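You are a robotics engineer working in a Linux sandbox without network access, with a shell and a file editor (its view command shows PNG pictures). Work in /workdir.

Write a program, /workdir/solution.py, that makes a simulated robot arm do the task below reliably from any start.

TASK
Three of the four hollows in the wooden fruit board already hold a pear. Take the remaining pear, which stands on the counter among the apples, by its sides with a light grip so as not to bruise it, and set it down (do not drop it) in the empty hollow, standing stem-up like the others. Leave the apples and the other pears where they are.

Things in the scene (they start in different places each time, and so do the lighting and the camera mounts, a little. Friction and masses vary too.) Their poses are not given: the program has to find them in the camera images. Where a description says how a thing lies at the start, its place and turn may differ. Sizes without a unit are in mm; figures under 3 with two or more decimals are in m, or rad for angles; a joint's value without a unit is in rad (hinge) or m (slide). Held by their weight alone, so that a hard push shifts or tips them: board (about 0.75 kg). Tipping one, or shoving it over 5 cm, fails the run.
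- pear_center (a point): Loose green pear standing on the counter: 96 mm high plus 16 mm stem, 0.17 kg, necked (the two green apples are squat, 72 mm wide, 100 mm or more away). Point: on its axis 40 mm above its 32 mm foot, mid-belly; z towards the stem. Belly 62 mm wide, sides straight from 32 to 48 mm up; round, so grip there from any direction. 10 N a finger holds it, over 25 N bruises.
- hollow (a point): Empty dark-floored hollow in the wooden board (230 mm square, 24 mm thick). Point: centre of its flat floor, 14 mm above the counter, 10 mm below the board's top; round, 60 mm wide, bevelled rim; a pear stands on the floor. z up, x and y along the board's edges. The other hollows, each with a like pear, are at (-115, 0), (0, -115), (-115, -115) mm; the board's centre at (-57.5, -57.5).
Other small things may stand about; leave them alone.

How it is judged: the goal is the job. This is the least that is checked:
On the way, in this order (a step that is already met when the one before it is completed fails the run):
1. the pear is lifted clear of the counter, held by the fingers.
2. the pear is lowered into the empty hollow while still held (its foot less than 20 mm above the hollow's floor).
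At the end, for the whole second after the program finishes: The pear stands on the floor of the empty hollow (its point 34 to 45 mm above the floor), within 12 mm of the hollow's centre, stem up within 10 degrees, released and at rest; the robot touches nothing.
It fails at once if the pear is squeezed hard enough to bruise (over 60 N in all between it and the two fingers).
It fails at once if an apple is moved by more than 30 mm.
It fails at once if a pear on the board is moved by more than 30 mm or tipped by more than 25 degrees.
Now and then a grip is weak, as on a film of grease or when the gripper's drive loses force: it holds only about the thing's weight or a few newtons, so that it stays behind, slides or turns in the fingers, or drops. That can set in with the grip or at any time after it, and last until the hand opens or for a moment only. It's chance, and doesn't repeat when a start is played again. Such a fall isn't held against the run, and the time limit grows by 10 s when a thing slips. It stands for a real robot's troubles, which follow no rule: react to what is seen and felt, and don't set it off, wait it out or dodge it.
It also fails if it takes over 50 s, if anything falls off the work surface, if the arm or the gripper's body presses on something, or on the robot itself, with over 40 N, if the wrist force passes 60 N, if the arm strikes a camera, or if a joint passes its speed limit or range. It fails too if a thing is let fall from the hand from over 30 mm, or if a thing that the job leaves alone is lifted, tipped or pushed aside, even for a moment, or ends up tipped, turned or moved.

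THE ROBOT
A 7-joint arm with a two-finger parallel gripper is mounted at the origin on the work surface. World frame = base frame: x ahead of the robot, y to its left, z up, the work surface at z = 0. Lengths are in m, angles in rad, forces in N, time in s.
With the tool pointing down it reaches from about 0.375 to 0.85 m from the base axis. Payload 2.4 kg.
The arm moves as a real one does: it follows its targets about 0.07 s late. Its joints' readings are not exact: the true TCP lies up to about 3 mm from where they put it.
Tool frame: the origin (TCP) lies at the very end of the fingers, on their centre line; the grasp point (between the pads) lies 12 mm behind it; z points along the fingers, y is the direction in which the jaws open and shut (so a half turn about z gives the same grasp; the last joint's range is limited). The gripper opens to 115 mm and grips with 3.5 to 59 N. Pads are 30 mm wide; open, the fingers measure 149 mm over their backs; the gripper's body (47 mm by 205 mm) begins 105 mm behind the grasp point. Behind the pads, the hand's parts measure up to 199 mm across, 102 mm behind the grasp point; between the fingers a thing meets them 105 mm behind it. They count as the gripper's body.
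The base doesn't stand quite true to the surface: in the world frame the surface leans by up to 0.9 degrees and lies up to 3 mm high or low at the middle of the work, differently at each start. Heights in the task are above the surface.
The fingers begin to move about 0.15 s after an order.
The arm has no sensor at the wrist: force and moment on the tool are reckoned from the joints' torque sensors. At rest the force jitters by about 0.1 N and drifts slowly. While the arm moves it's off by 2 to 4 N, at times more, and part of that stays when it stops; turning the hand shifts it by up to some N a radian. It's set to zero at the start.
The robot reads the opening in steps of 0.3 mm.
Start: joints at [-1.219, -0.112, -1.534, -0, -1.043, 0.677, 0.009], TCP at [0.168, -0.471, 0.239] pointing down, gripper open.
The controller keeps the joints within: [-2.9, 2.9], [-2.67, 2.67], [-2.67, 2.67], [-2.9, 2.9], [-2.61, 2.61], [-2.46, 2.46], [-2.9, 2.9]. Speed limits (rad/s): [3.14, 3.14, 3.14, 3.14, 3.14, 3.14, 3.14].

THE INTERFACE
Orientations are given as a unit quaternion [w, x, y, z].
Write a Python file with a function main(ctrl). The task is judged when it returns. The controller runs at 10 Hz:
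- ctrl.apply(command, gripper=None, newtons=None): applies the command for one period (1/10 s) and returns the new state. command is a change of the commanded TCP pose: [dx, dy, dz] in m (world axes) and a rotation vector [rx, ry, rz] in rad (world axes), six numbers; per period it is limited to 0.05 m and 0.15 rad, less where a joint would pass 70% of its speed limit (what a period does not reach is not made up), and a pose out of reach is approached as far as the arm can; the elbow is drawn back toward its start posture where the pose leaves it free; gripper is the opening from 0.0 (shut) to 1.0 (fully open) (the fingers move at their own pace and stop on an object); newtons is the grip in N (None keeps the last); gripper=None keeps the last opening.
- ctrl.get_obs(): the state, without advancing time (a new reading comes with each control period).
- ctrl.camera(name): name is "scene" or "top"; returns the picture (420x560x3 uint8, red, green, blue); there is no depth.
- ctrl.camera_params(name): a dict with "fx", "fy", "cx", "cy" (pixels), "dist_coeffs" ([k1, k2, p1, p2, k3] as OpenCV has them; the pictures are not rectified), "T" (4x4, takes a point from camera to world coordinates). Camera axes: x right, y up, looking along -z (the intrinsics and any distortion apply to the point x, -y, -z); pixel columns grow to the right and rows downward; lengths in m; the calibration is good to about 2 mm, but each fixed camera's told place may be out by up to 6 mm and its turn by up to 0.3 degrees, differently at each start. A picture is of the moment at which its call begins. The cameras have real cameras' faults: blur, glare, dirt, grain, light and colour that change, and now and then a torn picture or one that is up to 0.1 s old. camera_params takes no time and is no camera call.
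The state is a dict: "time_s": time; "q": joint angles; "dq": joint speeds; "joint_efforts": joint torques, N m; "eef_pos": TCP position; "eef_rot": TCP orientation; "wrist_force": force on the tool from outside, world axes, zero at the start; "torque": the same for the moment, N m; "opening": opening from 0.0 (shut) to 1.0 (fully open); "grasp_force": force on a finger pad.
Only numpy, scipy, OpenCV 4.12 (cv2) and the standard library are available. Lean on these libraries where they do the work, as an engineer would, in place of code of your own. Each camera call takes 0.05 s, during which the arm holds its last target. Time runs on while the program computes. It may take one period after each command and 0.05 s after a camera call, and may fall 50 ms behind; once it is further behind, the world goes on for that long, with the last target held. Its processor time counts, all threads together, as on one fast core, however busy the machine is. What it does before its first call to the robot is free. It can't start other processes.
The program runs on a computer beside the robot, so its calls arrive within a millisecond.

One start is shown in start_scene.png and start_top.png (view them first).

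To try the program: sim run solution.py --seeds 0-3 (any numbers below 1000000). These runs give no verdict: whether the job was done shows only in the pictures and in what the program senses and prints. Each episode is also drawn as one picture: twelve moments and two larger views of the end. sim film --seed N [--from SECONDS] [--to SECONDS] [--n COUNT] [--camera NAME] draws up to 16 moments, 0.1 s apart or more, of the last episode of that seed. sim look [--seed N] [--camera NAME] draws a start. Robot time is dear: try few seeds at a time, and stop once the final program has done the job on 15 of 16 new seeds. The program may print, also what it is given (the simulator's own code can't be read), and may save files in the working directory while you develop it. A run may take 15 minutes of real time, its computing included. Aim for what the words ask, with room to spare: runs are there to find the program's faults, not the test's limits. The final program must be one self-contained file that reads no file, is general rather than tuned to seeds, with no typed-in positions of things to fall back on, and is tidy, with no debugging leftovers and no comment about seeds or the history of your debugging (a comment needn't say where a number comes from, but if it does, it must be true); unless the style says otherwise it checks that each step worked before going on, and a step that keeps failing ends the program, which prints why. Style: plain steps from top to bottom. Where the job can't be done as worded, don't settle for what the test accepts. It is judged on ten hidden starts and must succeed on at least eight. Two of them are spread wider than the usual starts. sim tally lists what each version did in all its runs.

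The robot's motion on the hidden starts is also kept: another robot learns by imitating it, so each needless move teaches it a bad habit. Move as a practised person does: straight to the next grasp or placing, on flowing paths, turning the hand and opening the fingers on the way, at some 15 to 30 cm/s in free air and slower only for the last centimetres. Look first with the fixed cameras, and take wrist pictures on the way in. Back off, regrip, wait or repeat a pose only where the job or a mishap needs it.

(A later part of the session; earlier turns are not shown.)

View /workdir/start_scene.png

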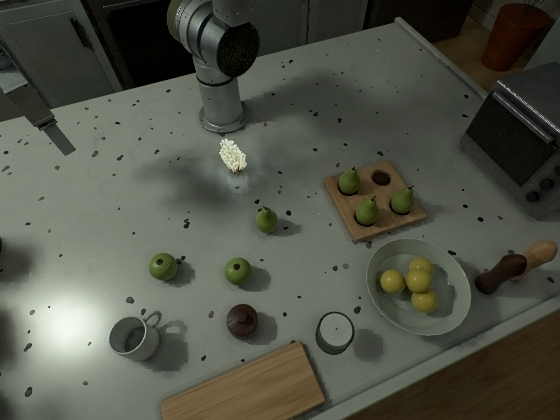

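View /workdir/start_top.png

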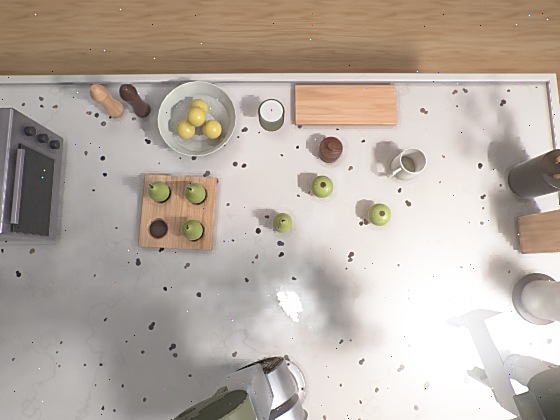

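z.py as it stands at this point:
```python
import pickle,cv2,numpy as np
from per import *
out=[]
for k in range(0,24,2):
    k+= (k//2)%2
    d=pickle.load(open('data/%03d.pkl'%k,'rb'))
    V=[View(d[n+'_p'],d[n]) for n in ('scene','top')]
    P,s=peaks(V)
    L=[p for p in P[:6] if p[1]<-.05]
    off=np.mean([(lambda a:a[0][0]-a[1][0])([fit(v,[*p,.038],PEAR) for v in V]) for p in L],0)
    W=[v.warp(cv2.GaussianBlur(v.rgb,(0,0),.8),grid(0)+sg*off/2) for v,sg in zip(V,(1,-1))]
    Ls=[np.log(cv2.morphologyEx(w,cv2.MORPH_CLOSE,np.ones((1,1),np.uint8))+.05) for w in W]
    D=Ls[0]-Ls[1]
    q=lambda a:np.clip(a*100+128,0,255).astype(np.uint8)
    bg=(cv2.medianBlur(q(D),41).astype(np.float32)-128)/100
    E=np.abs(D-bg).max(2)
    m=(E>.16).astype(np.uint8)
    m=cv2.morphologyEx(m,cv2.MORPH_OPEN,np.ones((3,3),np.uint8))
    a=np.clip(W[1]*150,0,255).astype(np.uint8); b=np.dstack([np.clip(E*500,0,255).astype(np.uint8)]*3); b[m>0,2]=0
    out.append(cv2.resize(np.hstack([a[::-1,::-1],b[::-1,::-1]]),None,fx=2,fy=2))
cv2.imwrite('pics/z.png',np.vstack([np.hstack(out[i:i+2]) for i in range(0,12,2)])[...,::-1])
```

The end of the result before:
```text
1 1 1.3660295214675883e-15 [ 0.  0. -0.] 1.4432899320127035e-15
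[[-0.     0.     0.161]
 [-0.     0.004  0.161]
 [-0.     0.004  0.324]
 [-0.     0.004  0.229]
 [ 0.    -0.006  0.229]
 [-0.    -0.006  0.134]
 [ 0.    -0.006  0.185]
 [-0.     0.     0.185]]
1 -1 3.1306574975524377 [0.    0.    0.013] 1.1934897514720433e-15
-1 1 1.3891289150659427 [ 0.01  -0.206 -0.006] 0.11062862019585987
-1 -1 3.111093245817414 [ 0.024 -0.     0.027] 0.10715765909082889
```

```bash
cd /workdir; cat > solution.py <<'E'
"""Move the loose pear from the counter into the empty hollow of the fruit board.

Both fixed cameras locate the fruit and the board by fitting outlines. The pear is gripped by
its belly, carried in one arch, lined up with the hollow by a picture taken just above it and
set down by feel. A pear that slips is found again, standing or lying, and taken anew.

A hand pose is the array (x, y, z, yaw, tilt): the TCP, the compass direction of the jaws and
the hand's lean about that direction. Lengths are in m, angles in rad, forces in N.
"""
import itertools
from dataclasses import dataclass

import cv2
import numpy as np
from scipy import ndimage
from scipy.optimize import least_squares
from scipy.spatial.transform import Rotation
from scipy.special import expit

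UP = np.array([0.0, 0.0, 1.0])

# Fruit as stacks of balls: (height above the fruit's centre, radius).
PEAR = np.array([(-0.006, 0.031), (0.006, 0.031), (0.018, 0.025), (0.030, 0.018), (0.044, 0.012)])
APPLE = np.array([(0.0, 0.036)])
PEAR_CENTRE, PEAR_TOP, PEAR_WIDTH = 0.040, 0.112, 0.062
APPLE_CENTRE, APPLE_TOP = 0.036, 0.080
BOARD_SIDE, BOARD_TOP, FLOOR, HOLLOW_RADIUS = 0.230, 0.024, 0.014, 0.030
SEATS = 0.115 * np.array([(0, 0), (-1, 0), (0, -1), (-1, -1)])  # the empty hollow comes first
CLUTTER_TOP = 0.11  # assumed for things of unknown shape

PERIOD, LAG = 0.1, 0.06
FULL_OPENING, PAD_DEPTH = 0.115, 0.012
SHOULDER, HAND_LENGTH = np.array([0.0, 0.0, 0.322]), 0.37
GRIP_FORCE, OPEN_TO_TAKE, OPEN_TO_LEAVE = 12.0, 0.096, 0.082
FREE_SPEED, NEAR_SPEED, TOUCH_SPEED, ACCELERATION = 0.28, 0.07, 0.025, 0.7
TURN_RADIUS = 0.22  # path length that one radian of turning counts for
HOVER = 0.045  # height of the pear's foot over the hollow's floor when it is lined up
ATTEMPTS = 4

# Map of the counter: rows along x, columns along y.
CELL = 0.005
MAP = np.stack(np.meshgrid(np.arange(0.1, 0.95, CELL), np.arange(-0.65, 0.65, CELL),
                           indexing="ij"), axis=-1)


class Failure(Exception):
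    """The job cannot go on."""


# ---------------------------------------------------------------- geometry

def unit(vector):
    return vector / np.linalg.norm(vector, axis=-1, keepdims=True)


def heading(angle):
    return np.array([np.cos(angle), np.sin(angle), 0.0])


def azimuth(vector):
    return np.arctan2(vector[1], vector[0])


def orientation(pose):
    angles = np.stack([pose[..., 3] - np.pi / 2, pose[..., 4] + np.pi], axis=-1)
    return Rotation.from_euler("ZY", angles)


def shifted(pose, offset):
    return pose + np.r_[offset, 0.0, 0.0]


def backed_off(pose, distance):
    return shifted(pose, -distance * orientation(pose).apply(UP))


def to_world(pose, points):
    """Points of the tool frame in the world, for one pose or many."""
    return points @ np.swapaxes(orientation(pose).as_matrix(), -1, -2) + pose[..., None, :3]


def hand_parts(opening):
    """Points that outline the two fingers and the gripper's body, in the tool frame."""
    def block(xs, ys, zs):
        return np.array(list(itertools.product(xs, ys, zs)))
    finger = block((-0.015, 0.015), (opening / 2, opening / 2 + 0.017), (0, -0.04, -0.08, -0.114))
    body = block((-0.024, 0.024), np.linspace(-0.103, 0.103, 7), (-0.114, -0.19))
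    return finger, finger * (1, -1, 1), body


def seats(x, y, yaw):
    return (x, y) + SEATS @ np.array([heading(yaw)[:2], heading(yaw + np.pi / 2)[:2]])


@dataclass
class Fruit:
    shape: np.ndarray
    centre: np.ndarray
    axis: np.ndarray = None

    def __post_init__(self):
        self.axis = UP if self.axis is None else self.axis

    def balls(self):
        return self.centre + self.shape[:, :1] * self.axis

    def gap(self, eye, rays):
        """By how much each ray from the eye misses the fruit; negative where it hits."""
        balls = self.balls() - eye
        miss = np.sqrt(((balls ** 2).sum(axis=1) - (rays @ balls.T) ** 2).clip(0))
        return (miss - self.shape[:, 1]).min(axis=1)


@dataclass
class Hollow:
    centre: np.ndarray

    def gap(self, eye, rays):
        """By how much each ray from the eye misses the dark floor; negative where it hits."""
        hits = eye + rays * (self.centre[2] - eye[2]) / rays[:, 2:]
        return np.linalg.norm(hits - self.centre, axis=1) - HOLLOW_RADIUS


# ---------------------------------------------------------------- seeing

class Camera:
    """A fixed camera with its latest picture, undistorted and white-balanced."""

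    def __init__(self, ctrl, name):
        self.ctrl, self.name = ctrl, name
        told = ctrl.camera_params(name)
        self.matrix = np.array([[told["fx"], 0, told["cx"]], [0, told["fy"], told["cy"]], [0, 0, 1]])
        self.distortion = np.asarray(told["dist_coeffs"], float)
        self.axes = np.asarray(told["T"])[:3, :3] * (1, -1, -1)
        self.eye = np.array(told["T"])[:3, 3]

    def shoot(self, frames=1):
        stack = np.sort([self.ctrl.camera(self.name) for _ in range(frames)], axis=0)
        image = cv2.undistort(stack[frames // 2].astype(np.float32), self.matrix, self.distortion)
        counter = image[100:340:4, 100:460:4].reshape(-1, 3).clip(1)
        counter = counter[counter.max(axis=1) <= max(245, np.percentile(counter.max(axis=1), 10))]
        tint = np.median(counter / counter.mean(axis=1, keepdims=True), axis=0)
        self.rgb = cv2.GaussianBlur(image / (tint * np.median(counter)), (0, 0), 0.6)

    def greenness(self, red_share=0.7):
        """A larger red share tells green from yellow better, but gives weaker outlines."""
        red, green, blue = cv2.split(self.rgb)
        return (green - red_share * red - (1 - red_share) * blue) / (green + 0.1)

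    def project(self, points):
        seen = (points - self.eye) @ self.axes @ self.matrix.T
        return (seen[..., :2] / seen[..., 2:]).astype(np.float32)

    def rays(self, pixels):
        return unit(np.c_[pixels, np.ones(len(pixels))] @ (self.axes @ np.linalg.inv(self.matrix)).T)

    def on_map(self, image, height):
        points = np.dstack([MAP, np.broadcast_to(height, MAP.shape[:2])])
        return cv2.remap(image, self.project(points), None, cv2.INTER_LINEAR,
                         borderMode=cv2.BORDER_REPLICATE)

    def covered(self, fruits=(), blocks=()):
        """Mask of the pixels taken up by these fruits and convex blocks, with a small margin."""
        mask = np.zeros(self.rgb.shape[:2], np.uint8)
        for fruit in fruits:
            for ball, radius in zip(fruit.balls(), fruit.shape[:, 1]):
                size = radius * self.matrix[0, 0] / ((ball - self.eye) @ self.axes[:, 2])
                cv2.circle(mask, self.project(ball).round().astype(int).tolist(), round(size), 1, -1)
        for block in blocks:
            cv2.fillConvexPoly(mask, cv2.convexHull(self.project(block).round().astype(np.int32)), 1)
        return cv2.dilate(mask, np.ones((3, 3))) > 0


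@dataclass
class Fit:
    thing: object
    swell: float  # how much wider the outline is than the model's
    misfit: float
    contrast: float

    @property
    def good(self):
        return self.misfit < 0.25 and -0.006 < self.swell < 0.005 and self.contrast > 0.04


def fit_outline(views, model, count, hidden=None, margins=(0.024, 0.012)):
    """Fit the `count` offsets of model(offsets) to the bright patch it makes in each view.

    A view is (camera, image); hidden(camera, thing) masks the pixels to be ignored.
    """
    values = np.zeros(count + 1)
    for margin in margins:
        thing, patches, contrasts = model(values[:-1]), [], []
        for camera, image in views:
            pixels = np.mgrid[-36:37, -36:37].reshape(2, -1).T + camera.project(thing.centre).astype(int)
            pixels = pixels[((pixels >= 0) & (pixels < image.shape[::-1])).all(axis=1)]
            if hidden:
                pixels = pixels[~hidden(camera, thing)[pixels[:, 1], pixels[:, 0]]]
            rays = camera.rays(pixels)
            gap, level = thing.gap(camera.eye, rays), image[pixels[:, 1], pixels[:, 0]]
            near = gap < margin
            inside, outside = level[gap < -0.006], level[near & (gap > 0.004)]
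            if min(len(inside), len(outside)) > 25:
                contrasts.append(np.median(inside) - np.median(outside))
                share = (level[near] - np.median(outside)) / max(contrasts[-1], 0.02)
                patches.append((camera.eye, rays[near], share.clip(0, 1)))
        if not patches:
            return Fit(thing, 0.0, 1.0, 0.0)

        def errors(trial):
            moved = model(trial[:-1])
            return np.concatenate([expit((trial[-1] - moved.gap(eye, rays)) / 0.0015) - share
                                   for eye, rays, share in patches])
        result = least_squares(errors, values, x_scale=0.004, ftol=2e-3, max_nfev=15)
        values = result.x
    return Fit(model(values[:-1]), values[-1], np.sqrt(np.mean(result.fun ** 2)), max(contrasts))


def fit_standing(view, shape, centre, hidden=None):
    return fit_outline([view], lambda offset: Fruit(shape, centre + np.r_[offset, 0]), 2, hidden)


def fit_hollow(camera, centre):
    darkness = -camera.rgb[..., 0]
    return fit_outline([(camera, darkness)], lambda offset: Hollow(centre + np.r_[offset, 0]), 2,
                       margins=(0.018, 0.012))


def spots(layer):
    """Response of a map to bright round spots the size of a fruit or a hollow."""
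    distance = CELL * np.hypot(*np.mgrid[-10:11, -10:11])
    disc, ring = distance < 0.028, (distance > 0.038) & (distance < 0.05)
    return cv2.filter2D(layer, -1, disc / disc.sum() - ring / ring.sum()).clip(0)


def fruit_map(cameras, ignored=()):
    """How strongly both cameras see a green fruit at each cell of the map."""
    layers = [spots(camera.on_map(camera.greenness(0.9).clip(0, 0.3) * ~camera.covered(ignored), 0.047))
              for camera in cameras]
    return np.sqrt((layers[0] + 0.004) * (layers[1] + 0.004))


def peaks(layer, count):
    found = layer == ndimage.maximum_filter(layer, 11)
    return MAP[found][np.argsort(-layer[found])[:count]]


def find_board(cameras, fruit):
    """Rough (x, y, yaw) of the empty hollow: a dark spot that completes a square of fruit."""
    dark = sum(spots(-np.log(camera.on_map(camera.rgb[..., 0], FLOOR).clip(0.02))) for camera in cameras)
    places = peaks(dark, 25)
    boards = np.array([(*place, yaw) for place in places for yaw in np.radians(np.arange(0, 360, 4))])
    cells = np.moveaxis((np.array([seats(*board) for board in boards]) - MAP[0, 0]) / CELL, -1, 0)
    pears = ndimage.map_coordinates(fruit, cells[:, :, 1:], order=1)
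    hollow = ndimage.map_coordinates(dark, cells[:, :, 0], order=1)
    return boards[np.argmax((pears + 0.004).prod(axis=1) * hollow)]


def find_loose_fruit(views, fruit, board):
    """Shapes and places of the pear and then the apples; the pear is the slimmest."""
    found = []
    for place in peaks(fruit, 10):
        if np.linalg.norm(seats(*board) - place, axis=1).min() > 0.06 and len(found) < 3:
            fits = [fit_standing(view, PEAR, np.r_[place, PEAR_CENTRE]) for view in views]
            fits = [fit for fit in fits if fit.good]
            if fits:
                swell = np.average([fit.swell for fit in fits], weights=[fit.contrast for fit in fits])
                found.append((swell, place))
    found.sort(key=lambda item: item[0])
    if len(found) < 3 or found[1][0] - found[0][0] < 0.001:
        return None
    return [Fruit(PEAR, np.r_[found[0][1], PEAR_CENTRE])] + [
        Fruit(APPLE, np.r_[place, APPLE_CENTRE]) for _, place in found[1:]]


def reconcile(cameras, sightings, board, loose):
    """Adjust cameras, counter and things together until the two views agree.

    sightings[camera][thing] is a Fit, for the four seats and then the loose fruit. The cameras
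    are corrected in place. Returns the counter's plane, the board and all the things' centres.
    """
    spread = np.r_[np.tile([0.003] * 3 + [0.0025] * 3, 2), 0.002, 0.006, 0.006]
    heights = np.array([fit.thing.centre[2] for fit in sightings[0]])
    seen = [unit(np.array([fit.thing.centre for fit in fits]) - camera.eye)
            for camera, fits in zip(cameras, sightings)]
    weights = [np.array([[fit.good * min(1, fit.contrast / 0.15) / 0.001] for fit in fits])
               for fits in sightings]

    def centres(values):
        places = np.vstack([seats(*values[15:18]), values[18:].reshape(-1, 2)])
        return np.c_[places, heights + counter_height(values[12:15], places)]

    def errors(values):
        points, parts = centres(values), [values[:15] / spread]
        for camera, rays, weight, fault in zip(cameras, seen, weights, values[:12].reshape(2, 6)):
            turned = Rotation.from_rotvec(fault[3:]).apply(rays)
            parts.append((weight * np.cross(turned, points - camera.eye - fault[:3])).ravel())
        return np.concatenate(parts)

    start = np.r_[np.zeros(15), board, np.ravel([fruit.centre[:2] for fruit in loose])]
    values = least_squares(errors, start, loss="soft_l1", f_scale=2, x_scale=0.01, ftol=1e-3).x
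    for camera, fault in zip(cameras, values[:12].reshape(2, 6)):
        camera.eye = camera.eye + fault[:3]
        camera.axes = Rotation.from_rotvec(fault[3:]).as_matrix() @ camera.axes
    return values[12:15], values[15:18], centres(values)


def counter_height(plane, places):
    return plane[0] + (places[..., :2] - (0.55, 0.0)) @ plane[1:]


class Scene:
    """Everything but the loose pear: the hollow and the things to keep clear of."""

    def __init__(self, cameras, plane, board, centres):
        self.plane, self.hollow = plane, centres[0]
        pears = [Fruit(PEAR, centre) for centre in centres[1:4]]
        apples = [Fruit(APPLE, centre) for centre in centres[5:]]
        self.fruits = pears + apples
        middle = centres[:4].mean(axis=0)
        along = (MAP - middle[:2]) @ np.array([heading(board[2])[:2], heading(board[2] + np.pi / 2)[:2]]).T
        off_board = np.abs(along).max(axis=-1) - BOARD_SIDE / 2
        clutter = self.find_clutter(cameras, self.fruits + [Fruit(PEAR, centres[4])], off_board)
        # Layers of obstacles: (height, map of the distance to them, weight).
        self.layers = [(BOARD_TOP, off_board, 1.0),
                       (APPLE_TOP, distance_map(apples), 1.0),
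                       (FLOOR + PEAR_TOP, distance_map(pears), 1.0),
                       (CLUTTER_TOP, CELL * ndimage.distance_transform_edt(~clutter), 0.4)]

    def find_clutter(self, cameras, fruits, off_board):
        """Cells where the two views differ, because something unknown rises from the counter."""
        ground = counter_height(self.plane, MAP)
        first, second = (np.log(camera.on_map(camera.rgb, ground) + 0.05) for camera in cameras)
        slope = np.polyfit(second[::3, ::3].ravel(), first[::3, ::3].ravel(), 1)[0].clip(1.0, 1.6)
        difference = cv2.convertScaleAbs(((first - slope * second) * 100 + 128).clip(0))
        differs = cv2.absdiff(difference, cv2.medianBlur(difference, 41)).max(axis=2) > 16
        for camera in cameras:
            differs &= camera.on_map(camera.covered(fruits).astype(np.float32), ground) == 0
        differs &= (off_board > 0.012) & (distance_map(fruits) > 0.015)
        labels, _ = ndimage.label(ndimage.binary_opening(differs, np.ones((2, 2))), np.ones((3, 3)))
        return ndimage.binary_fill_holes((labels > 0) & (np.bincount(labels.ravel())[labels] > 60))

    def crowding(self, points, extra=(), beside=0.022, above=0.035):
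        """How deeply a set of points (last but one axis) intrudes on the room around obstacles."""
        cells = ((points[..., :2] - MAP[0, 0]) / CELL).round().astype(int)
        rows, columns = np.moveaxis(cells.clip(0, np.array(MAP.shape[:2]) - 1), -1, 0)
        total = 0.0
        for top, distance, weight in [*self.layers, *extra]:
            room = np.maximum(distance[rows, columns] / beside, (points[..., 2] - top) / above)
            total = total + weight * (1 - room).clip(0).max(axis=-1) ** 2
        return total


def distance_map(fruits):
    return np.min([np.linalg.norm(MAP - ball[:2], axis=-1) - radius for fruit in fruits
                   for ball, radius in zip(fruit.balls(), fruit.shape[:, 1])], axis=0)


def survey(cameras):
    """Find the board and the fruit. Returns the scene and the loose pear."""
    for _ in range(3):
        for camera in cameras:
            camera.shoot(3)
        views = [(camera, camera.greenness()) for camera in cameras]
        fruit = fruit_map(cameras)
        board = find_board(cameras, fruit)
        loose = find_loose_fruit(views, fruit, board)
        if loose is None:
            continue
        hollow, *places = seats(*board)
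        fruits = [Fruit(PEAR, np.r_[place, FLOOR + PEAR_CENTRE]) for place in places] + loose
        sightings = [[fit_hollow(view[0], np.r_[hollow, FLOOR])]
                     + [fit_standing(view, fruit.shape, fruit.centre) for fruit in fruits]
                     for view in views]
        if all(first.good or second.good for first, second in zip(*sightings)):
            plane, board, centres = reconcile(cameras, sightings, board, loose)
            return Scene(cameras, plane, board, centres), Fruit(PEAR, centres[4])
    raise Failure("cannot make out the board, the pear and the two apples")


def find_fallen_pear(cameras, scene):
    """The loose pear in whatever attitude it has come to rest, or None."""
    for camera in cameras:
        camera.shoot(3)
    views = [(camera, camera.greenness()) for camera in cameras]
    masks = {camera: camera.covered(scene.fruits) for camera in cameras}
    place = peaks(fruit_map(cameras, scene.fruits), 1)[0]

    def fit_from(centre, axis, margins):
        across = np.linalg.svd(axis[None])[2][1:]
        return fit_outline(
            views, lambda offset: Fruit(PEAR, centre + offset[:3], unit(axis + offset[3:] @ across / 0.04)),
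            5, lambda camera, _: masks[camera], margins)

    start = np.r_[place, PEAR_CENTRE]
    guesses = [UP] + [heading(angle) for angle in np.radians((0, 90, 180, 270))]
    fits = [fit_from(start, axis, (0.03,)) for axis in guesses]
    fits = [fit_from(fit.thing.centre, fit.thing.axis, (0.016,)) for fit in fits]
    best = min(fits, key=lambda fit: fit.misfit)
    if not best.good:
        return None
    pear = best.thing
    if pear.axis[2] > np.cos(np.radians(15)):
        pear.axis = UP
    return pear


def see_pear_at(camera, scene, centre, pose, opening, held):
    """Fit the upright pear near `centre` in a new picture, looking past the hand."""
    camera.shoot()
    *fingers, body = (to_world(pose, part) for part in hand_parts(opening))
    nearer = min(fingers, key=lambda finger: np.linalg.norm(finger.mean(axis=0) - camera.eye))

    def hidden(_, pear):
        moved = (pear.centre - centre) * held
        return camera.covered(scene.fruits, [nearer + moved, body + moved])
    return fit_standing((camera, camera.greenness()), PEAR, centre, hidden)


# ---------------------------------------------------------------- planning

@dataclass
class Hold:
    """The pear's centre and axis in the tool frame."""
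    centre: np.ndarray
    axis: np.ndarray

    @classmethod
    def of(cls, pear, pose):
        inverse = orientation(pose).inv()
        return cls(inverse.apply(pear.centre - pose[:3]), inverse.apply(pear.axis))

    def pose_for(self, centre, yaw, tilt):
        """The pose that brings the pear's centre to this place."""
        pose = np.r_[centre, yaw, tilt]
        return shifted(pose, -orientation(pose).apply(self.centre))

    def outline(self):
        across = np.linalg.svd(self.axis[None])[2][1:]
        ring = np.array([heading(angle)[:2] for angle in np.arange(8) * np.pi / 4]) @ across
        return np.vstack([self.centre + height * self.axis + radius * ring
                          for height, radius in ((-PEAR_CENTRE, 0.02), (-0.01, 0.031), (0.056, 0.012))])


def strain(poses):
    """Cost of poses that stretch or fold the arm, wind up its last joint or leave the map."""
    wrist = poses[:, :3] - HAND_LENGTH * orientation(poses).apply(UP)
    last_joint = np.arctan2(wrist[:, 1], wrist[:, 0]) + np.pi / 2 - poses[:, 3]
    excess = [(np.linalg.norm(wrist - SHOULDER, axis=1) - 0.84) / 0.03,
              (0.35 - np.hypot(wrist[:, 0], wrist[:, 1])) / 0.05,
              (np.abs(wrist[:, 1]) - 0.55) / 0.05,
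              (np.abs(last_joint) - 2.4) / 0.15]
    return (np.clip(excess, 0, None) ** 2).sum(axis=0)


def plan_grasp(scene, pear, now, eye):
    """Choose the poses for taking and for placing: room for the hand, little turning, and a
    view of the pear between the fingers above the hollow."""
    yaws = np.radians(np.arange(-120, 300, 6))
    lean = np.arccos(pear.axis[2])
    if lean == 0:
        options = [(yaw, 0.0, 0.0) for yaw in yaws]
    else:
        # The jaws cross the pear's axis, and the hand leans partly at taking, partly at placing.
        options = [(azimuth(pear.axis) + side * np.pi / 2 + turn, side * lean * share,
                    side * lean * (share - 1))
                   for side in (1, -1) for turn in (-2 * np.pi, 0, 2 * np.pi)
                   for share in (0.35, 0.5, 0.65, 0.8, 1.0)]
    options = np.array([option for option in options if np.abs(option[1:]).max() < np.radians(62)])
    takes = np.c_[np.tile(pear.centre - 0.002 * pear.axis, (len(options), 1)), options[:, :2]]
    takes[:, :3] += PAD_DEPTH * orientation(takes).apply(UP)
    take_cost = (scene.crowding(to_world(takes, np.vstack(hand_parts(OPEN_TO_TAKE))), above=0.012) * 4
                 + strain(takes) + 0.05 * np.abs(takes[:, 3] - now[3]) + takes[:, 4] ** 2)
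    plans = []
    for tilt in np.unique(options[:, 2]):
        chosen = np.flatnonzero(options[:, 2] == tilt)
        puts = np.c_[np.tile(scene.hollow + PEAR_CENTRE * UP, (len(yaws), 1)), yaws, np.full(len(yaws), tilt)]
        puts[:, :3] += PAD_DEPTH * orientation(puts).apply(UP)
        put_cost = (scene.crowding(to_world(puts, np.vstack(hand_parts(OPEN_TO_LEAVE))), above=0.012) * 4
                    + strain(puts) + tilt ** 2 + 0.5 * np.cos(yaws - azimuth(eye - scene.hollow)) ** 2)
        cost = take_cost[chosen, None] + put_cost + 0.2 * np.abs(takes[chosen, 3, None] - yaws)
        take, put = np.unravel_index(np.argmin(cost), cost.shape)
        plans.append((cost.min(), takes[chosen[take]], puts[put]))
    if not plans:
        raise Failure("the pear lies in a way the hand cannot take it")
    return min(plans, key=lambda plan: plan[0])[1:]


def line(start, end):
    return np.linspace(start, end, 20)


def arch(scene, start, end, points, arrival=UP, rise=0.04, extra=()):
    """The shortest smooth curve on which the points of the tool frame stay clear of everything.

    It leaves upwards, unless `rise` is zero and there is no need to, and ends against `arrival`.
    """
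    share = np.linspace(0, 1, 41)[:, None]
    blend = share ** 2 * (3 - 2 * share)
    direct = start + blend * (end - start)
    radii = np.hypot(direct[:, 0], direct[:, 1])
    swerve = (min(0.38, radii[0], radii[-1]) - radii.min()).clip(0)
    direct[:, :2] += swerve * 4 * blend * (1 - blend) * direct[:, :2] / radii[:, None]
    outline = to_world(direct, points)
    best = None
    for first, second in itertools.product(rise + 0.04 * np.arange(6), 0.04 * np.arange(1, 7)):
        bow = 3 * share * (1 - share) * ((1 - share) * first * UP + share * second * arrival)
        length = np.linalg.norm(np.diff(direct[:, :3] + bow, axis=0), axis=1).sum()
        cost = length + scene.crowding((outline + bow[:, None])[::2], extra).sum()
        if best is None or cost < best[0]:
            best = cost, bow
    direct[:, :3] += best[1]
    return direct


# ---------------------------------------------------------------- moving

class Arm:
    """Follows paths of poses and keeps track of the pose that is commanded."""

    def __init__(self, ctrl):
        self.ctrl, self.state = ctrl, ctrl.get_obs()
        self.pose = np.r_[self.state["eef_pos"], azimuth(self.rotation.apply((0, 1, 0))), 0.0]
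        # What the controller holds; it is not told, so it is estimated from the arm's response.
        self.target, self.target_rotation = self.pose[:3].copy(), orientation(self.pose)

    @property
    def rotation(self):
        return Rotation.from_quat(np.roll(self.state["eef_rot"], -1))

    @property
    def width(self):
        return self.state["opening"] * FULL_OPENING

    @property
    def force(self):
        return np.array(self.state["wrist_force"])

    @property
    def measured(self):
        return np.r_[self.state["eef_pos"], self.pose[3:]]

    def step(self, pose=None, opening=None, trim=0.0):
        pose = self.pose if pose is None else pose
        rotation = orientation(pose)
        move, turn = pose[:3] - self.target, (rotation * self.target_rotation.inv()).as_rotvec()
        gripper = None if opening is None else opening / FULL_OPENING
        self.state = self.ctrl.apply(np.r_[move, turn], gripper, GRIP_FORCE)
        behind = LAG / PERIOD
        self.pose = pose
        self.target = pose[:3] + trim * (self.state["eef_pos"] - pose[:3] + behind * move)
        twist = (self.rotation * rotation.inv()).as_rotvec() + behind * turn
        self.target_rotation = Rotation.from_rotvec(trim * twist) * rotation

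    def follow(self, path, opening=None, slow_start=0.0, slow_end=0.0, stop=None):
        """Run along a path at an even pace. Returns False if `stop` cut it short."""
        weighted = path * (1, 1, 1, TURN_RADIUS, TURN_RADIUS)
        steps = np.linalg.norm(np.diff(weighted, axis=0), axis=1)
        marks = np.r_[0, np.cumsum(steps + 1e-9)]
        along = np.linspace(0, marks[-1], 200)
        points = np.stack([np.interp(along, marks, column) for column in weighted.T], axis=1)
        tangent = ndimage.gaussian_filter1d(np.gradient(points, along, axis=0), 3, axis=0)
        bend = np.linalg.norm(np.gradient(tangent, along, axis=0), axis=1)
        limit = np.minimum(FREE_SPEED, np.sqrt(1.5 * ACCELERATION / (bend + 1e-6)))
        limit[(along < slow_start) | (along > along[-1] - slow_end)] = NEAR_SPEED
        limit[[0, -1]] = 0
        speed = np.sqrt((limit ** 2 + 2 * ACCELERATION * np.abs(along[:, None] - along)).min(axis=1))
        times = np.r_[0, np.cumsum(2 * np.diff(along) / (speed[1:] + speed[:-1]))]
        count = int(np.ceil(times[-1] / PERIOD))
        for moment in np.linspace(0, times[-1], count + 1)[1:]:
            place = np.interp(moment, times, along)
            pose = np.array([np.interp(place, marks, column) for column in path.T])
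            self.step(pose, opening, trim=0.2 if place > 0.04 else 0.0)
            if stop and stop():
                return False
        return True

    def move_fingers(self, opening=None):
        """Order an opening, if one is given, and wait until the fingers stand still."""
        self.step(opening=opening)
        self.step()
        for _ in range(12):
            before = self.width
            self.step()
            gripping = self.state["grasp_force"] > 0.9 * GRIP_FORCE
            if abs(self.width - before) < (0.004 if opening else 0.0005) or (opening == 0 and gripping):
                break


# ---------------------------------------------------------------- the steps of the job

def reach(arm, scene, pear, take):
    """Swing over to the pear and come down around it. False if the fingers met something."""
    back = -orientation(take).apply(UP)
    before = backed_off(take, 0.095)
    standing = [(pear.centre[2] + PEAR_TOP - PEAR_CENTRE - 0.02, distance_map([pear]), 1.0)]
    swing = arch(scene, arm.pose, before, np.vstack(hand_parts(OPEN_TO_TAKE)), back, 0.0, standing)
    forces = []

    def blocked():
        forces.append(arm.force)
        return (arm.force - np.median(forces[-8:], axis=0)) @ back > 12
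    return arm.follow(np.vstack([swing, line(before, take)]), OPEN_TO_TAKE, slow_end=0.015, stop=blocked)


def grip(arm):
    """Close on the belly. False if the fingers do not find it or do not press."""
    for _ in range(2):
        arm.move_fingers(0.0)
        if abs(arm.width - PEAR_WIDTH) > 0.008:
            return False
        if arm.state["grasp_force"] > 0.7 * GRIP_FORCE:
            return True
        arm.move_fingers(OPEN_TO_LEAVE)
    return False


def slide_from(width):
    """How far the pear has slid down when the finger tips close to this width on it."""
    return np.interp(width, (0.020, 0.036, 0.052, 0.060), (0.068, 0.048, 0.036, 0.024))


def lower_until_touch(arm, expected, beyond):
    """Go down until the pear bears on something, at most `beyond` past the expected pose."""
    start, forces = arm.pose, [arm.force[2]]
    while arm.pose[2] > expected[2] - beyond:
        left = arm.pose[2] - expected[2]
        drop = PERIOD * np.clip(3.5 * (left - 0.004), TOUCH_SPEED, 0.03 + 0.04 * len(forces))
        pose = shifted(arm.pose, -drop * UP)
        share = np.clip((start[2] - pose[2]) / max(0.5 * (start[2] - expected[2]), 0.001), 0, 1)
        pose[:2] = start[:2] + share * (expected[:2] - start[:2])
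        arm.step(pose)
        if arm.force[2] - np.median(forces) > 4.5:
            return True
        forces.append(arm.force[2])
    return False


def lift(arm, scene, hold, put):
    """The path from here to just above the hollow, for the pear as it is held."""
    hover = hold.pose_for(scene.hollow + (PEAR_CENTRE + HOVER) * UP, *put[3:])
    raised = shifted(arm.pose, 0.02 * UP)
    points = np.vstack([*hand_parts(PEAR_WIDTH), hold.outline()])
    return np.vstack([line(arm.pose, raised), arch(scene, raised, hover, points)])


def carry(arm, scene, hold, take, put, path):
    """Carry the pear over the hollow. Returns "there", "left behind" or "dropped"."""
    for _ in range(3):
        width = arm.width
        if arm.follow(path, slow_start=0.008, slow_end=0.006, stop=lambda: arm.width < width - 0.003):
            return "there"
        arm.move_fingers()
        if arm.width < 0.003:
            break
        print("The pear slid in the fingers.")
        if np.linalg.norm(arm.pose[:2] - take[:2]) < 0.02:
            lower_until_touch(arm, np.r_[arm.pose[:2], take[2] + slide_from(arm.width), take[3:]], 0.03)
            return "left behind"
        hold.centre = PAD_DEPTH * -UP - slide_from(arm.width) * hold.axis
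        path = lift(arm, scene, hold, put)
    return "dropped"


def line_up(arm, camera, scene, hold):
    """The pose in which the pear will stand in the hollow, judged from a picture of it."""
    arm.step()
    for _ in range(2):
        pose = arm.measured
        expected = to_world(pose, hold.centre[None])[0]
        fit = see_pear_at(camera, scene, expected, pose, arm.width, held=True)
        if fit.good:
            centre = fit.thing.centre
            # A pear that seems much too near the camera has in truth slid down.
            sight = (centre - camera.eye) / np.linalg.norm((centre - camera.eye)[:2])
            nearer = (expected - centre)[:2] @ sight[:2]
            if nearer > 0.010:
                centre = centre + nearer * sight
            return shifted(pose, scene.hollow + PEAR_CENTRE * UP - centre)
    print("The held pear is hard to see; placing it as it was gripped.")
    return shifted(pose, scene.hollow + PEAR_CENTRE * UP - expected)


def let_go(arm):
    """Open the fingers and draw them back from the pear."""
    arm.move_fingers(OPEN_TO_LEAVE)
    arm.follow(line(arm.pose, backed_off(arm.pose, 0.10)), slow_start=0.008)


def stands_in_hollow(arm, camera, scene):
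    centre = scene.hollow + PEAR_CENTRE * UP
    for _ in range(2):
        fit = see_pear_at(camera, scene, centre, arm.measured, arm.width, held=False)
        if fit.good and np.linalg.norm(fit.thing.centre - centre) < 0.009:
            return True
    return False


def look_again(arm, cameras, scene):
    """Take the arm out of the cameras' way and find the pear."""
    lost_at = azimuth(arm.pose)
    for side in (-1, 1) if lost_at > -0.15 else (1, -1):
        bearing = side * np.clip(side * lost_at + 0.8, 0.55, 0.9)
        aside = np.r_[0.46 * heading(bearing)[:2], 0.22, bearing + np.pi / 2, 0.0]
        arm.follow(arch(scene, arm.pose, aside, np.vstack(hand_parts(OPEN_TO_TAKE)), 0 * UP, 0.12), OPEN_TO_TAKE)
        pear = find_fallen_pear(cameras, scene)
        for _ in range(6):
            before, pear = pear, find_fallen_pear(cameras, scene)
            if not (before or pear):
                break
            if before and pear and np.linalg.norm(pear.balls() - before.balls(), axis=1).max() < 0.004:
                return pear
    raise Failure("cannot find the pear at rest again")


def transfer(arm, camera, scene, pear):
    """One attempt at the job. Returns what went wrong, or None."""
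    take, put = plan_grasp(scene, pear, arm.pose, camera.eye)
    if not reach(arm, scene, pear, take):
        let_go(arm)
        return "the fingers met something on the way down"

    for _ in range(3):
        if not grip(arm):
            let_go(arm)
            return "the fingers did not get a firm grip on the belly"
        hold = Hold.of(pear, take)
        outcome = carry(arm, scene, hold, take, put, lift(arm, scene, hold, put))
        if outcome != "left behind":
            break
        if take[4] != 0:
            let_go(arm)
            return "the pear stayed behind"
        arm.move_fingers(OPEN_TO_TAKE)
        take[:2] = arm.pose[:2]
        arm.follow(line(arm.pose, take), slow_end=0.015)
    if outcome != "there":
        let_go(arm) if outcome == "left behind" else None
        return "the pear slipped from the fingers"

    seated = line_up(arm, camera, scene, hold)
    lower_until_touch(arm, seated, 0.007)
    let_go(arm)
    return None if stands_in_hollow(arm, camera, scene) else "the pear does not stand in the hollow"


def main(ctrl):
    cameras = [Camera(ctrl, "scene"), Camera(ctrl, "top")]
    try:
        scene, pear = survey(cameras)
        arm = Arm(ctrl)
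        for attempt in range(ATTEMPTS):
            if attempt:
                pear = look_again(arm, cameras, scene)
            trouble = transfer(arm, cameras[0], scene, pear)
            if trouble is None:
                print("Done: the pear stands in the hollow.")
                return
            print(f"Attempt {attempt + 1}: {trouble}.")
        raise Failure(f"no success in {ATTEMPTS} attempts")
    except Failure as failure:
        print(f"Stopped: {failure}.")
E
cat > off.py <<'E'
import pickle,time,sys,glob,numpy as np,cv2,solution as S
np.set_printoptions(precision=1,suppress=True,linewidth=220)
class C:
    def __init__(s,d): s.d=d;s.i=0
    def camera_params(s,n): return s.d[n+'_p']
    def camera(s,n): s.i+=1; return s.d[n][s.i%3]
rec=S.reconcile; RES=[]
def r(cams,si,b,l):
    out=rec(cams,si,b,l); global last; last=si,out; return out
S.reconcile=r
ims=[]
for k,f in enumerate(sorted(glob.glob('data/*.pkl'))):
    d=pickle.load(open(f,'rb')); c=C(d); cams=[S.Camera(c,'scene'),S.Camera(c,'top')]
    told=[(x.eye.copy(),x.axes.copy()) for x in cams]
    t=time.process_time()
    try: sc,pear=S.survey(cams)
    except S.Failure as e: print(k,e); continue
    t1=time.process_time()-t
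    take,put=S.plan_grasp(sc,pear,np.r_[.168,-.47,.23,.34,0],cams[0].eye)
    si,(pl,b,cen)=last
    res=[]
    for cam,(e,A),fits in zip(cams,told,si):
        rr=[]
        for f_,c_ in zip(fits,cen):
            ray=cam.axes@A.T@(f_.thing.centre-e); rr.append((cam.eye+ray*(c_[2]-cam.eye[2])/ray[2]-c_)[:2]*1e3)
        res.append(rr)
    RES.append(res)
    print(k,'%.2f %.2f'%(t1,time.process_time()-t-t1),pear.centre*1e3,sc.hollow*1e3,pl*1e3,np.degrees([take[3],put[3]]),'bad',[(i,j) for i in (0,1) for j in range(7) if not si[i][j].good],'maxres %.1f'%np.abs(res).max(),'hol',[(round(x[0].swell*1e3,1).item(),round(x[0].misfit,2).item()) for x in si])
    im=np.clip(cams[1].on_map(cams[1].rgb,.03)*150,0,255).astype(np.uint8); im[sc.layers[3][1]==0,2]=255
    im=cv2.resize(im,None,fx=2,fy=2)
    for p,o in ((take,.096),(put,.082)):
        for f_ in S.hand_parts(o)[:2]:
            q=((S.to_world(p,f_)[:,:2]-S.MAP[0,0])/S.CELL*2+.5)[:,::-1]; cv2.fillConvexPoly(im,cv2.convexHull(q.round().astype(np.int32)),(255,0,0))
    ims.append(im[::-1,::-1][10:290,30:470])
print(np.median(RES,0).reshape(2,-1),'\n',np.std(RES,0).reshape(2,-1))
ims=ims[-24:]
cv2.imwrite('pics/z.png',np.vstack([np.hstack(ims[i:i+4]) for i in range(0,len(ims)//4*4,4)])[...,::-1])
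E
OMP_NUM_THREADS=1 python3 off.py
```

View /workdir/pics/z.png

```text
0 1.01 0.01 [ 435.8 -171.9   40.9] [464.7  80.   15.3] [ 1.  -2.4  2.1] [60. 60.] bad [] maxres 4.2 hol [(0.9, 0.08), (1.0, 0.09)]
1 0.86 0.00 [ 505.6 -164.6   39.1] [509.2 305.8  10.8] [-1.9 -5.  -4.7] [42. 42.] bad [] maxres 6.2 hol [(0.3, 0.08), (0.8, 0.06)]
2 0.59 0.00 [ 386.9 -371.2   37.9] [489.  236.1  13.2] [-0.8  5.2  1.3] [48. 48.] bad [] maxres 6.2 hol [(0.7, 0.07), (1.1, 0.05)]
3 0.55 0.00 [ 673.3 -112.3   40. ] [441.1 335.9  13.1] [-0.5  4.7  0.4] [42. 42.] bad [] maxres 3.1 hol [(-0.6, 0.13), (0.8, 0.09)]
4 0.52 0.00 [ 598.4 -208.    39.9] [588.2  41.5  13.7] [-0.1 -3.7 -0.9] [60. 60.] bad [] maxres 3.4 hol [(1.5, 0.08), (1.6, 0.06)]
5 0.57 0.00 [ 619.  -202.9   38.1] [585.8 311.4  14.6] [-1.   1.8  4.9] [36. 36.] bad [] maxres 4.7 hol [(0.7, 0.08), (0.8, 0.06)]
6 0.53 0.00 [ 548.1 -193.5   39.7] [602.3 199.8  14.1] [-0.1  2.5  0.8] [30. 30.] bad [] maxres 2.0 hol [(0.3, 0.05), (1.6, 0.05)]
7 0.54 0.00 [ 364.  -288.5   38.5] [476.6 160.1  13.8] [-0.1  4.6  1.8] [48. 48.] bad [] maxres 3.3 hol [(0.4, 0.08), (1.2, 0.07)]
8 0.56 0.00 [ 627.8 -205.7   39.2] [457.8 312.9  13.2] [-0.7 -8.2 -2.8] [48. 48.] bad [] maxres 3.7 hol [(-0.2, 0.11), (1.0, 0.11)]
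9 0.56 0.00 [ 629.7 -150.5   39.5] [422.5 318.   15.4] [ 0.3 -9.4 -0. ] [48. 48.] bad [] maxres 4.3 hol [(-0.0, 0.1), (0.5, 0.07)]
10 0.53 0.00 [ 622.3 -121.5   39.3] [480.   68.6  14.2] [-0.2 -3.2  2.5] [60. 60.] bad [] maxres 4.0 hol [(0.9, 0.07), (1.2, 0.05)]
11 0.53 0.00 [ 363.8 -375.    41.4] [445.  205.1  10.8] [-1.4  1.5 -8.1] [ 0. 42.] bad [] maxres 3.9 hol [(0.5, 0.09), (0.1, 0.05)]
12 0.57 0.00 [504.4 -54.2  38.6] [614.3 239.9  10.4] [-1.7  3.3 -8.7] [36. 36.] bad [] maxres 3.5 hol [(1.0, 0.08), (1.2, 0.05)]
13 0.54 0.00 [710.4  -7.9  39.1] [558.6 207.   12.7] [-0.5 -2.6 -3.8] [48. 48.] bad [] maxres 4.7 hol [(1.5, 0.07), (1.4, 0.05)]
14 0.55 0.00 [558.6   5.6  39.4] [484.4 353.1  11.8] [-0.5 -5.  -5.6] [42. 42.] bad [] maxres 4.0 hol [(0.6, 0.11), (0.9, 0.06)]
15 0.71 0.01 [564.4 -39.4  38.7] [516.8 140.5  12.5] [-1.3 -3.1 -2.2] [48. 48.] bad [] maxres 4.6 hol [(1.4, 0.07), (0.8, 0.06)]
16 0.74 0.01 [ 433.  -212.7   39.5] [568.  254.2  11.5] [-1.   6.6 -6.2] [42. 42.] bad [] maxres 3.3 hol [(1.4, 0.1), (1.3, 0.09)]
17 0.71 0.00 [ 436.8 -309.5   36.9] [631.4  93.7  13.8] [-1.1  6.1  4.3] [48. 48.] bad [] maxres 2.6 hol [(1.1, 0.06), (1.7, 0.06)]
18 0.53 0.00 [ 491.1 -221.7   39.8] [466.8 104.3  11.9] [-1.4  2.1 -5.8] [60. 60.] bad [] maxres 4.0 hol [(0.8, 0.09), (1.1, 0.08)]
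19 0.54 0.00 [453.7 -89.1  39.6] [387.  215.8  12.9] [-0.4  1.3 -2. ] [54. 54.] bad [] maxres 4.3 hol [(0.3, 0.07), (1.0, 0.05)]
20 0.55 0.00 [ 564.9 -225.2   41.6] [523.8 306.2  11. ] [-0.4  3.7 -8.4] [ 6. 30.] bad [] maxres 2.1 hol [(1.6, 0.18), (1.3, 0.13)]
21 0.55 0.00 [ 475.1 -224.4   41.2] [552.8 115.7  13.4] [ 0.  -1.3 -5.1] [42. 42.] bad [] maxres 3.6 hol [(1.1, 0.08), (1.4, 0.04)]
22 0.57 0.00 [ 447.4 -180.2   39.9] [555.4 397.6  14.3] [0.  0.9 0.6] [36. 36.] bad [] maxres 2.9 hol [(-0.1, 0.15), (1.9, 0.17)]
23 0.54 0.00 [ 521.8 -106.8   40.3] [522.9 117.2  11.5] [ -1.    2.3 -12.5] [54. 54.] bad [] maxres 5.6 hol [(1.0, 0.08), (1.6, 0.06)]
[[-3.9  2.2  1.3 -0.9  0.5 -0.7  0.3 -0.1  1.1 -0.1 -0.4  0.1 -0.6  0.2]
 [ 1.1  1.1 -0.1 -0.1 -0.3 -0.6 -0.5 -0.1 -1.2  0.3  0.4 -0.1  0.5 -0.2]] 
 [[1.1 1.1 0.5 0.4 0.7 0.5 0.5 0.4 0.6 0.3 0.3 0.2 0.3 0.2]
 [0.5 0.7 0.4 0.5 0.6 0.5 0.4 0.4 0.6 0.4 0.3 0.3 0.2 0.3]]
```

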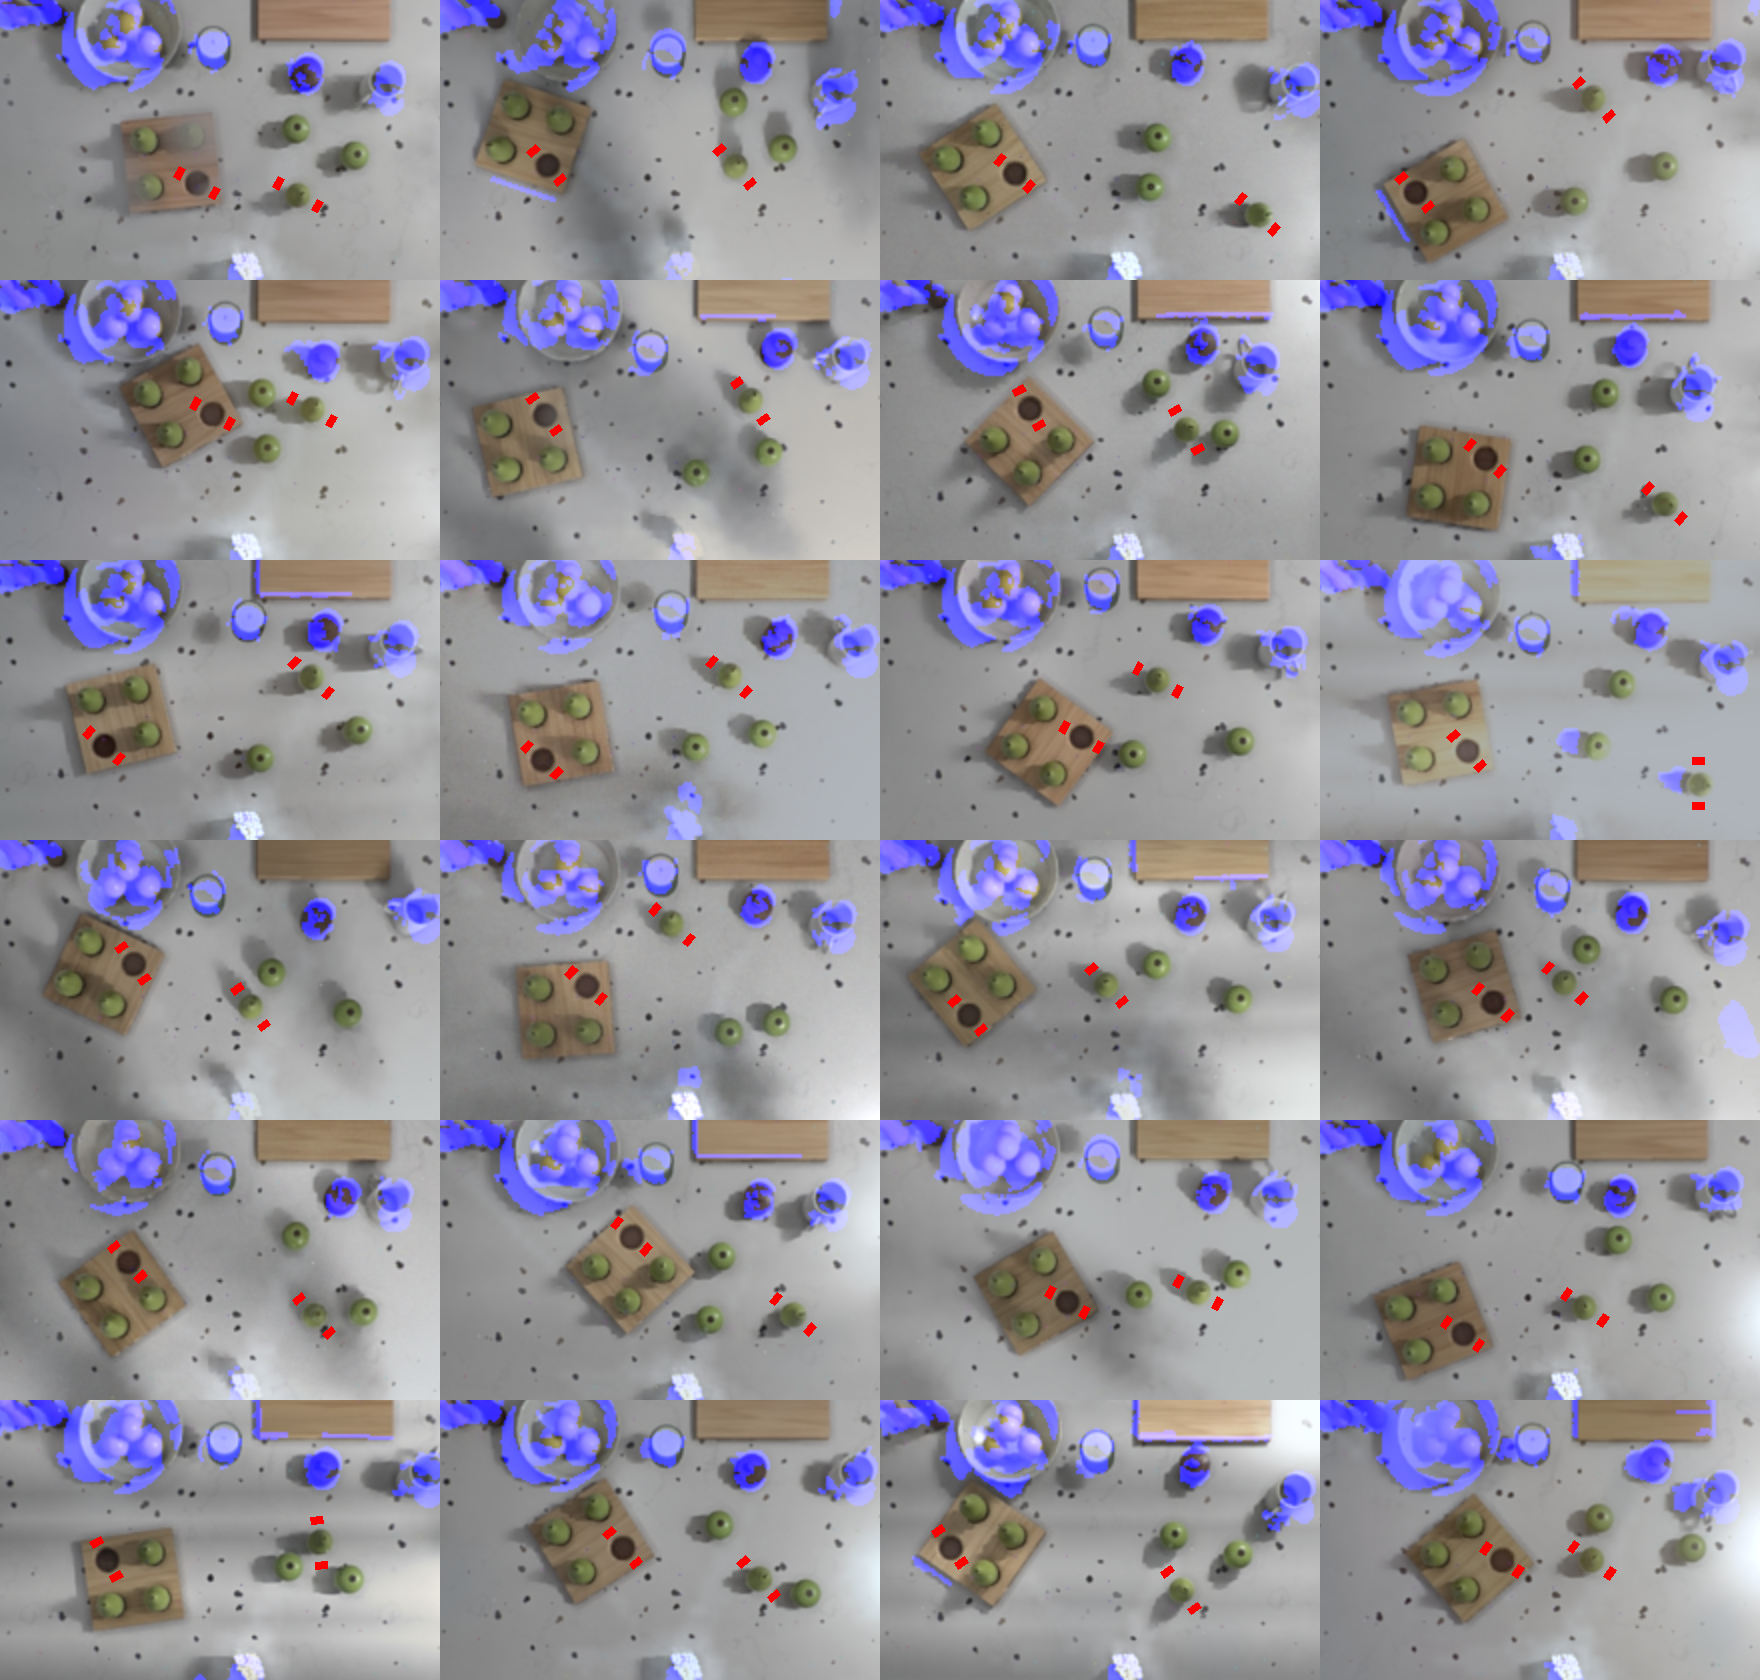

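```bash
cd /workdir; cat > off2.py <<'E'
import pickle,glob,numpy as np,solution as S
from scipy.optimize import least_squares
from scipy.special import expit
np.set_printoptions(precision=2,suppress=True,linewidth=220)
class C:
    def __init__(s,d): s.d=d;s.i=0
    def camera_params(s,n): return s.d[n+'_p']
    def camera(s,n): s.i+=1; return s.d[n][s.i%3]
rec=S.reconcile
def r(cams,si,b,l):
    for f in si: f[0].misfit=1
    return rec(cams,si,b,l)
S.reconcile=r
H=[];Pp=[]
for f in sorted(glob.glob('data/*.pkl')):
    c=C(pickle.load(open(f,'rb'))); cams=[S.Camera(c,'scene'),S.Camera(c,'top')]
    sc,pear=S.survey(cams)
    for cam in cams:
        for th,im,L in [(S.Hollow(sc.hollow),-cam.rgb[...,0],H)]+[(p,cam.greenness(),Pp) for p in [pear]+sc.fruits[:3]]:
            px=np.mgrid[-30:31,-30:31].reshape(2,-1).T+cam.project(th.centre).astype(int); rays=cam.rays(px); g=th.gap(cam.eye,rays); lv=im[px[:,1],px[:,0]]
            n=g<.014; lo,hi=np.median(lv[n&(g>.006)]),np.median(lv[g<-.008])
            L.append((cam.eye,rays[n],((lv[n]-lo)/(hi-lo)).clip(0,1),th.centre))
def d(e,r,c): return np.linalg.norm(e+r*(c[2]-e[2])/r[:,2:]-c,axis=1)
for name,g,x0 in [('disc',lambda x,e,r,c:d(e,r,c+x[0]*S.UP)-x[1],[.003,.03]),('lens',lambda x,e,r,c:np.maximum(d(e,r,c+x[3]*S.UP)-x[1],d(e,r,c+x[0]*S.UP)-x[2]),[.009,.03,.032,0])]:
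    o=least_squares(lambda x:np.concatenate([expit(-g(x,e,r,c)/.0015)-s for e,r,s,c in H]),x0,x_scale=.003); print(name,o.x*1e3,np.sqrt(np.mean(o.fun**2)))
def pe(x):
    sh=S.PEAR.copy(); sh[:,1]=x[:5]; sh[[0,4],0]=x[5:]
    return np.concatenate([expit(-S.Fruit(sh,c).gap(e,r)/.0015)-s for e,r,s,c in Pp])
x0=np.r_[S.PEAR[:,1],S.PEAR[[0,4],0]]; o=least_squares(pe,x0,x_scale=.003); print(o.x*1e3,np.sqrt(np.mean(pe(x0)**2)),np.sqrt(np.mean(o.fun**2)))
E
OMP_NUM_THREADS=1 python3 off2.py
```

```text
disc [ 8.84 30.78] 0.1080167354990487
lens [10.01 32.13 31.    5.22] 0.1051794742133235
[29.26 29.33 23.7   6.51 13.24 -9.56 45.22] 0.12973353069452084 0.11117778705287094
```

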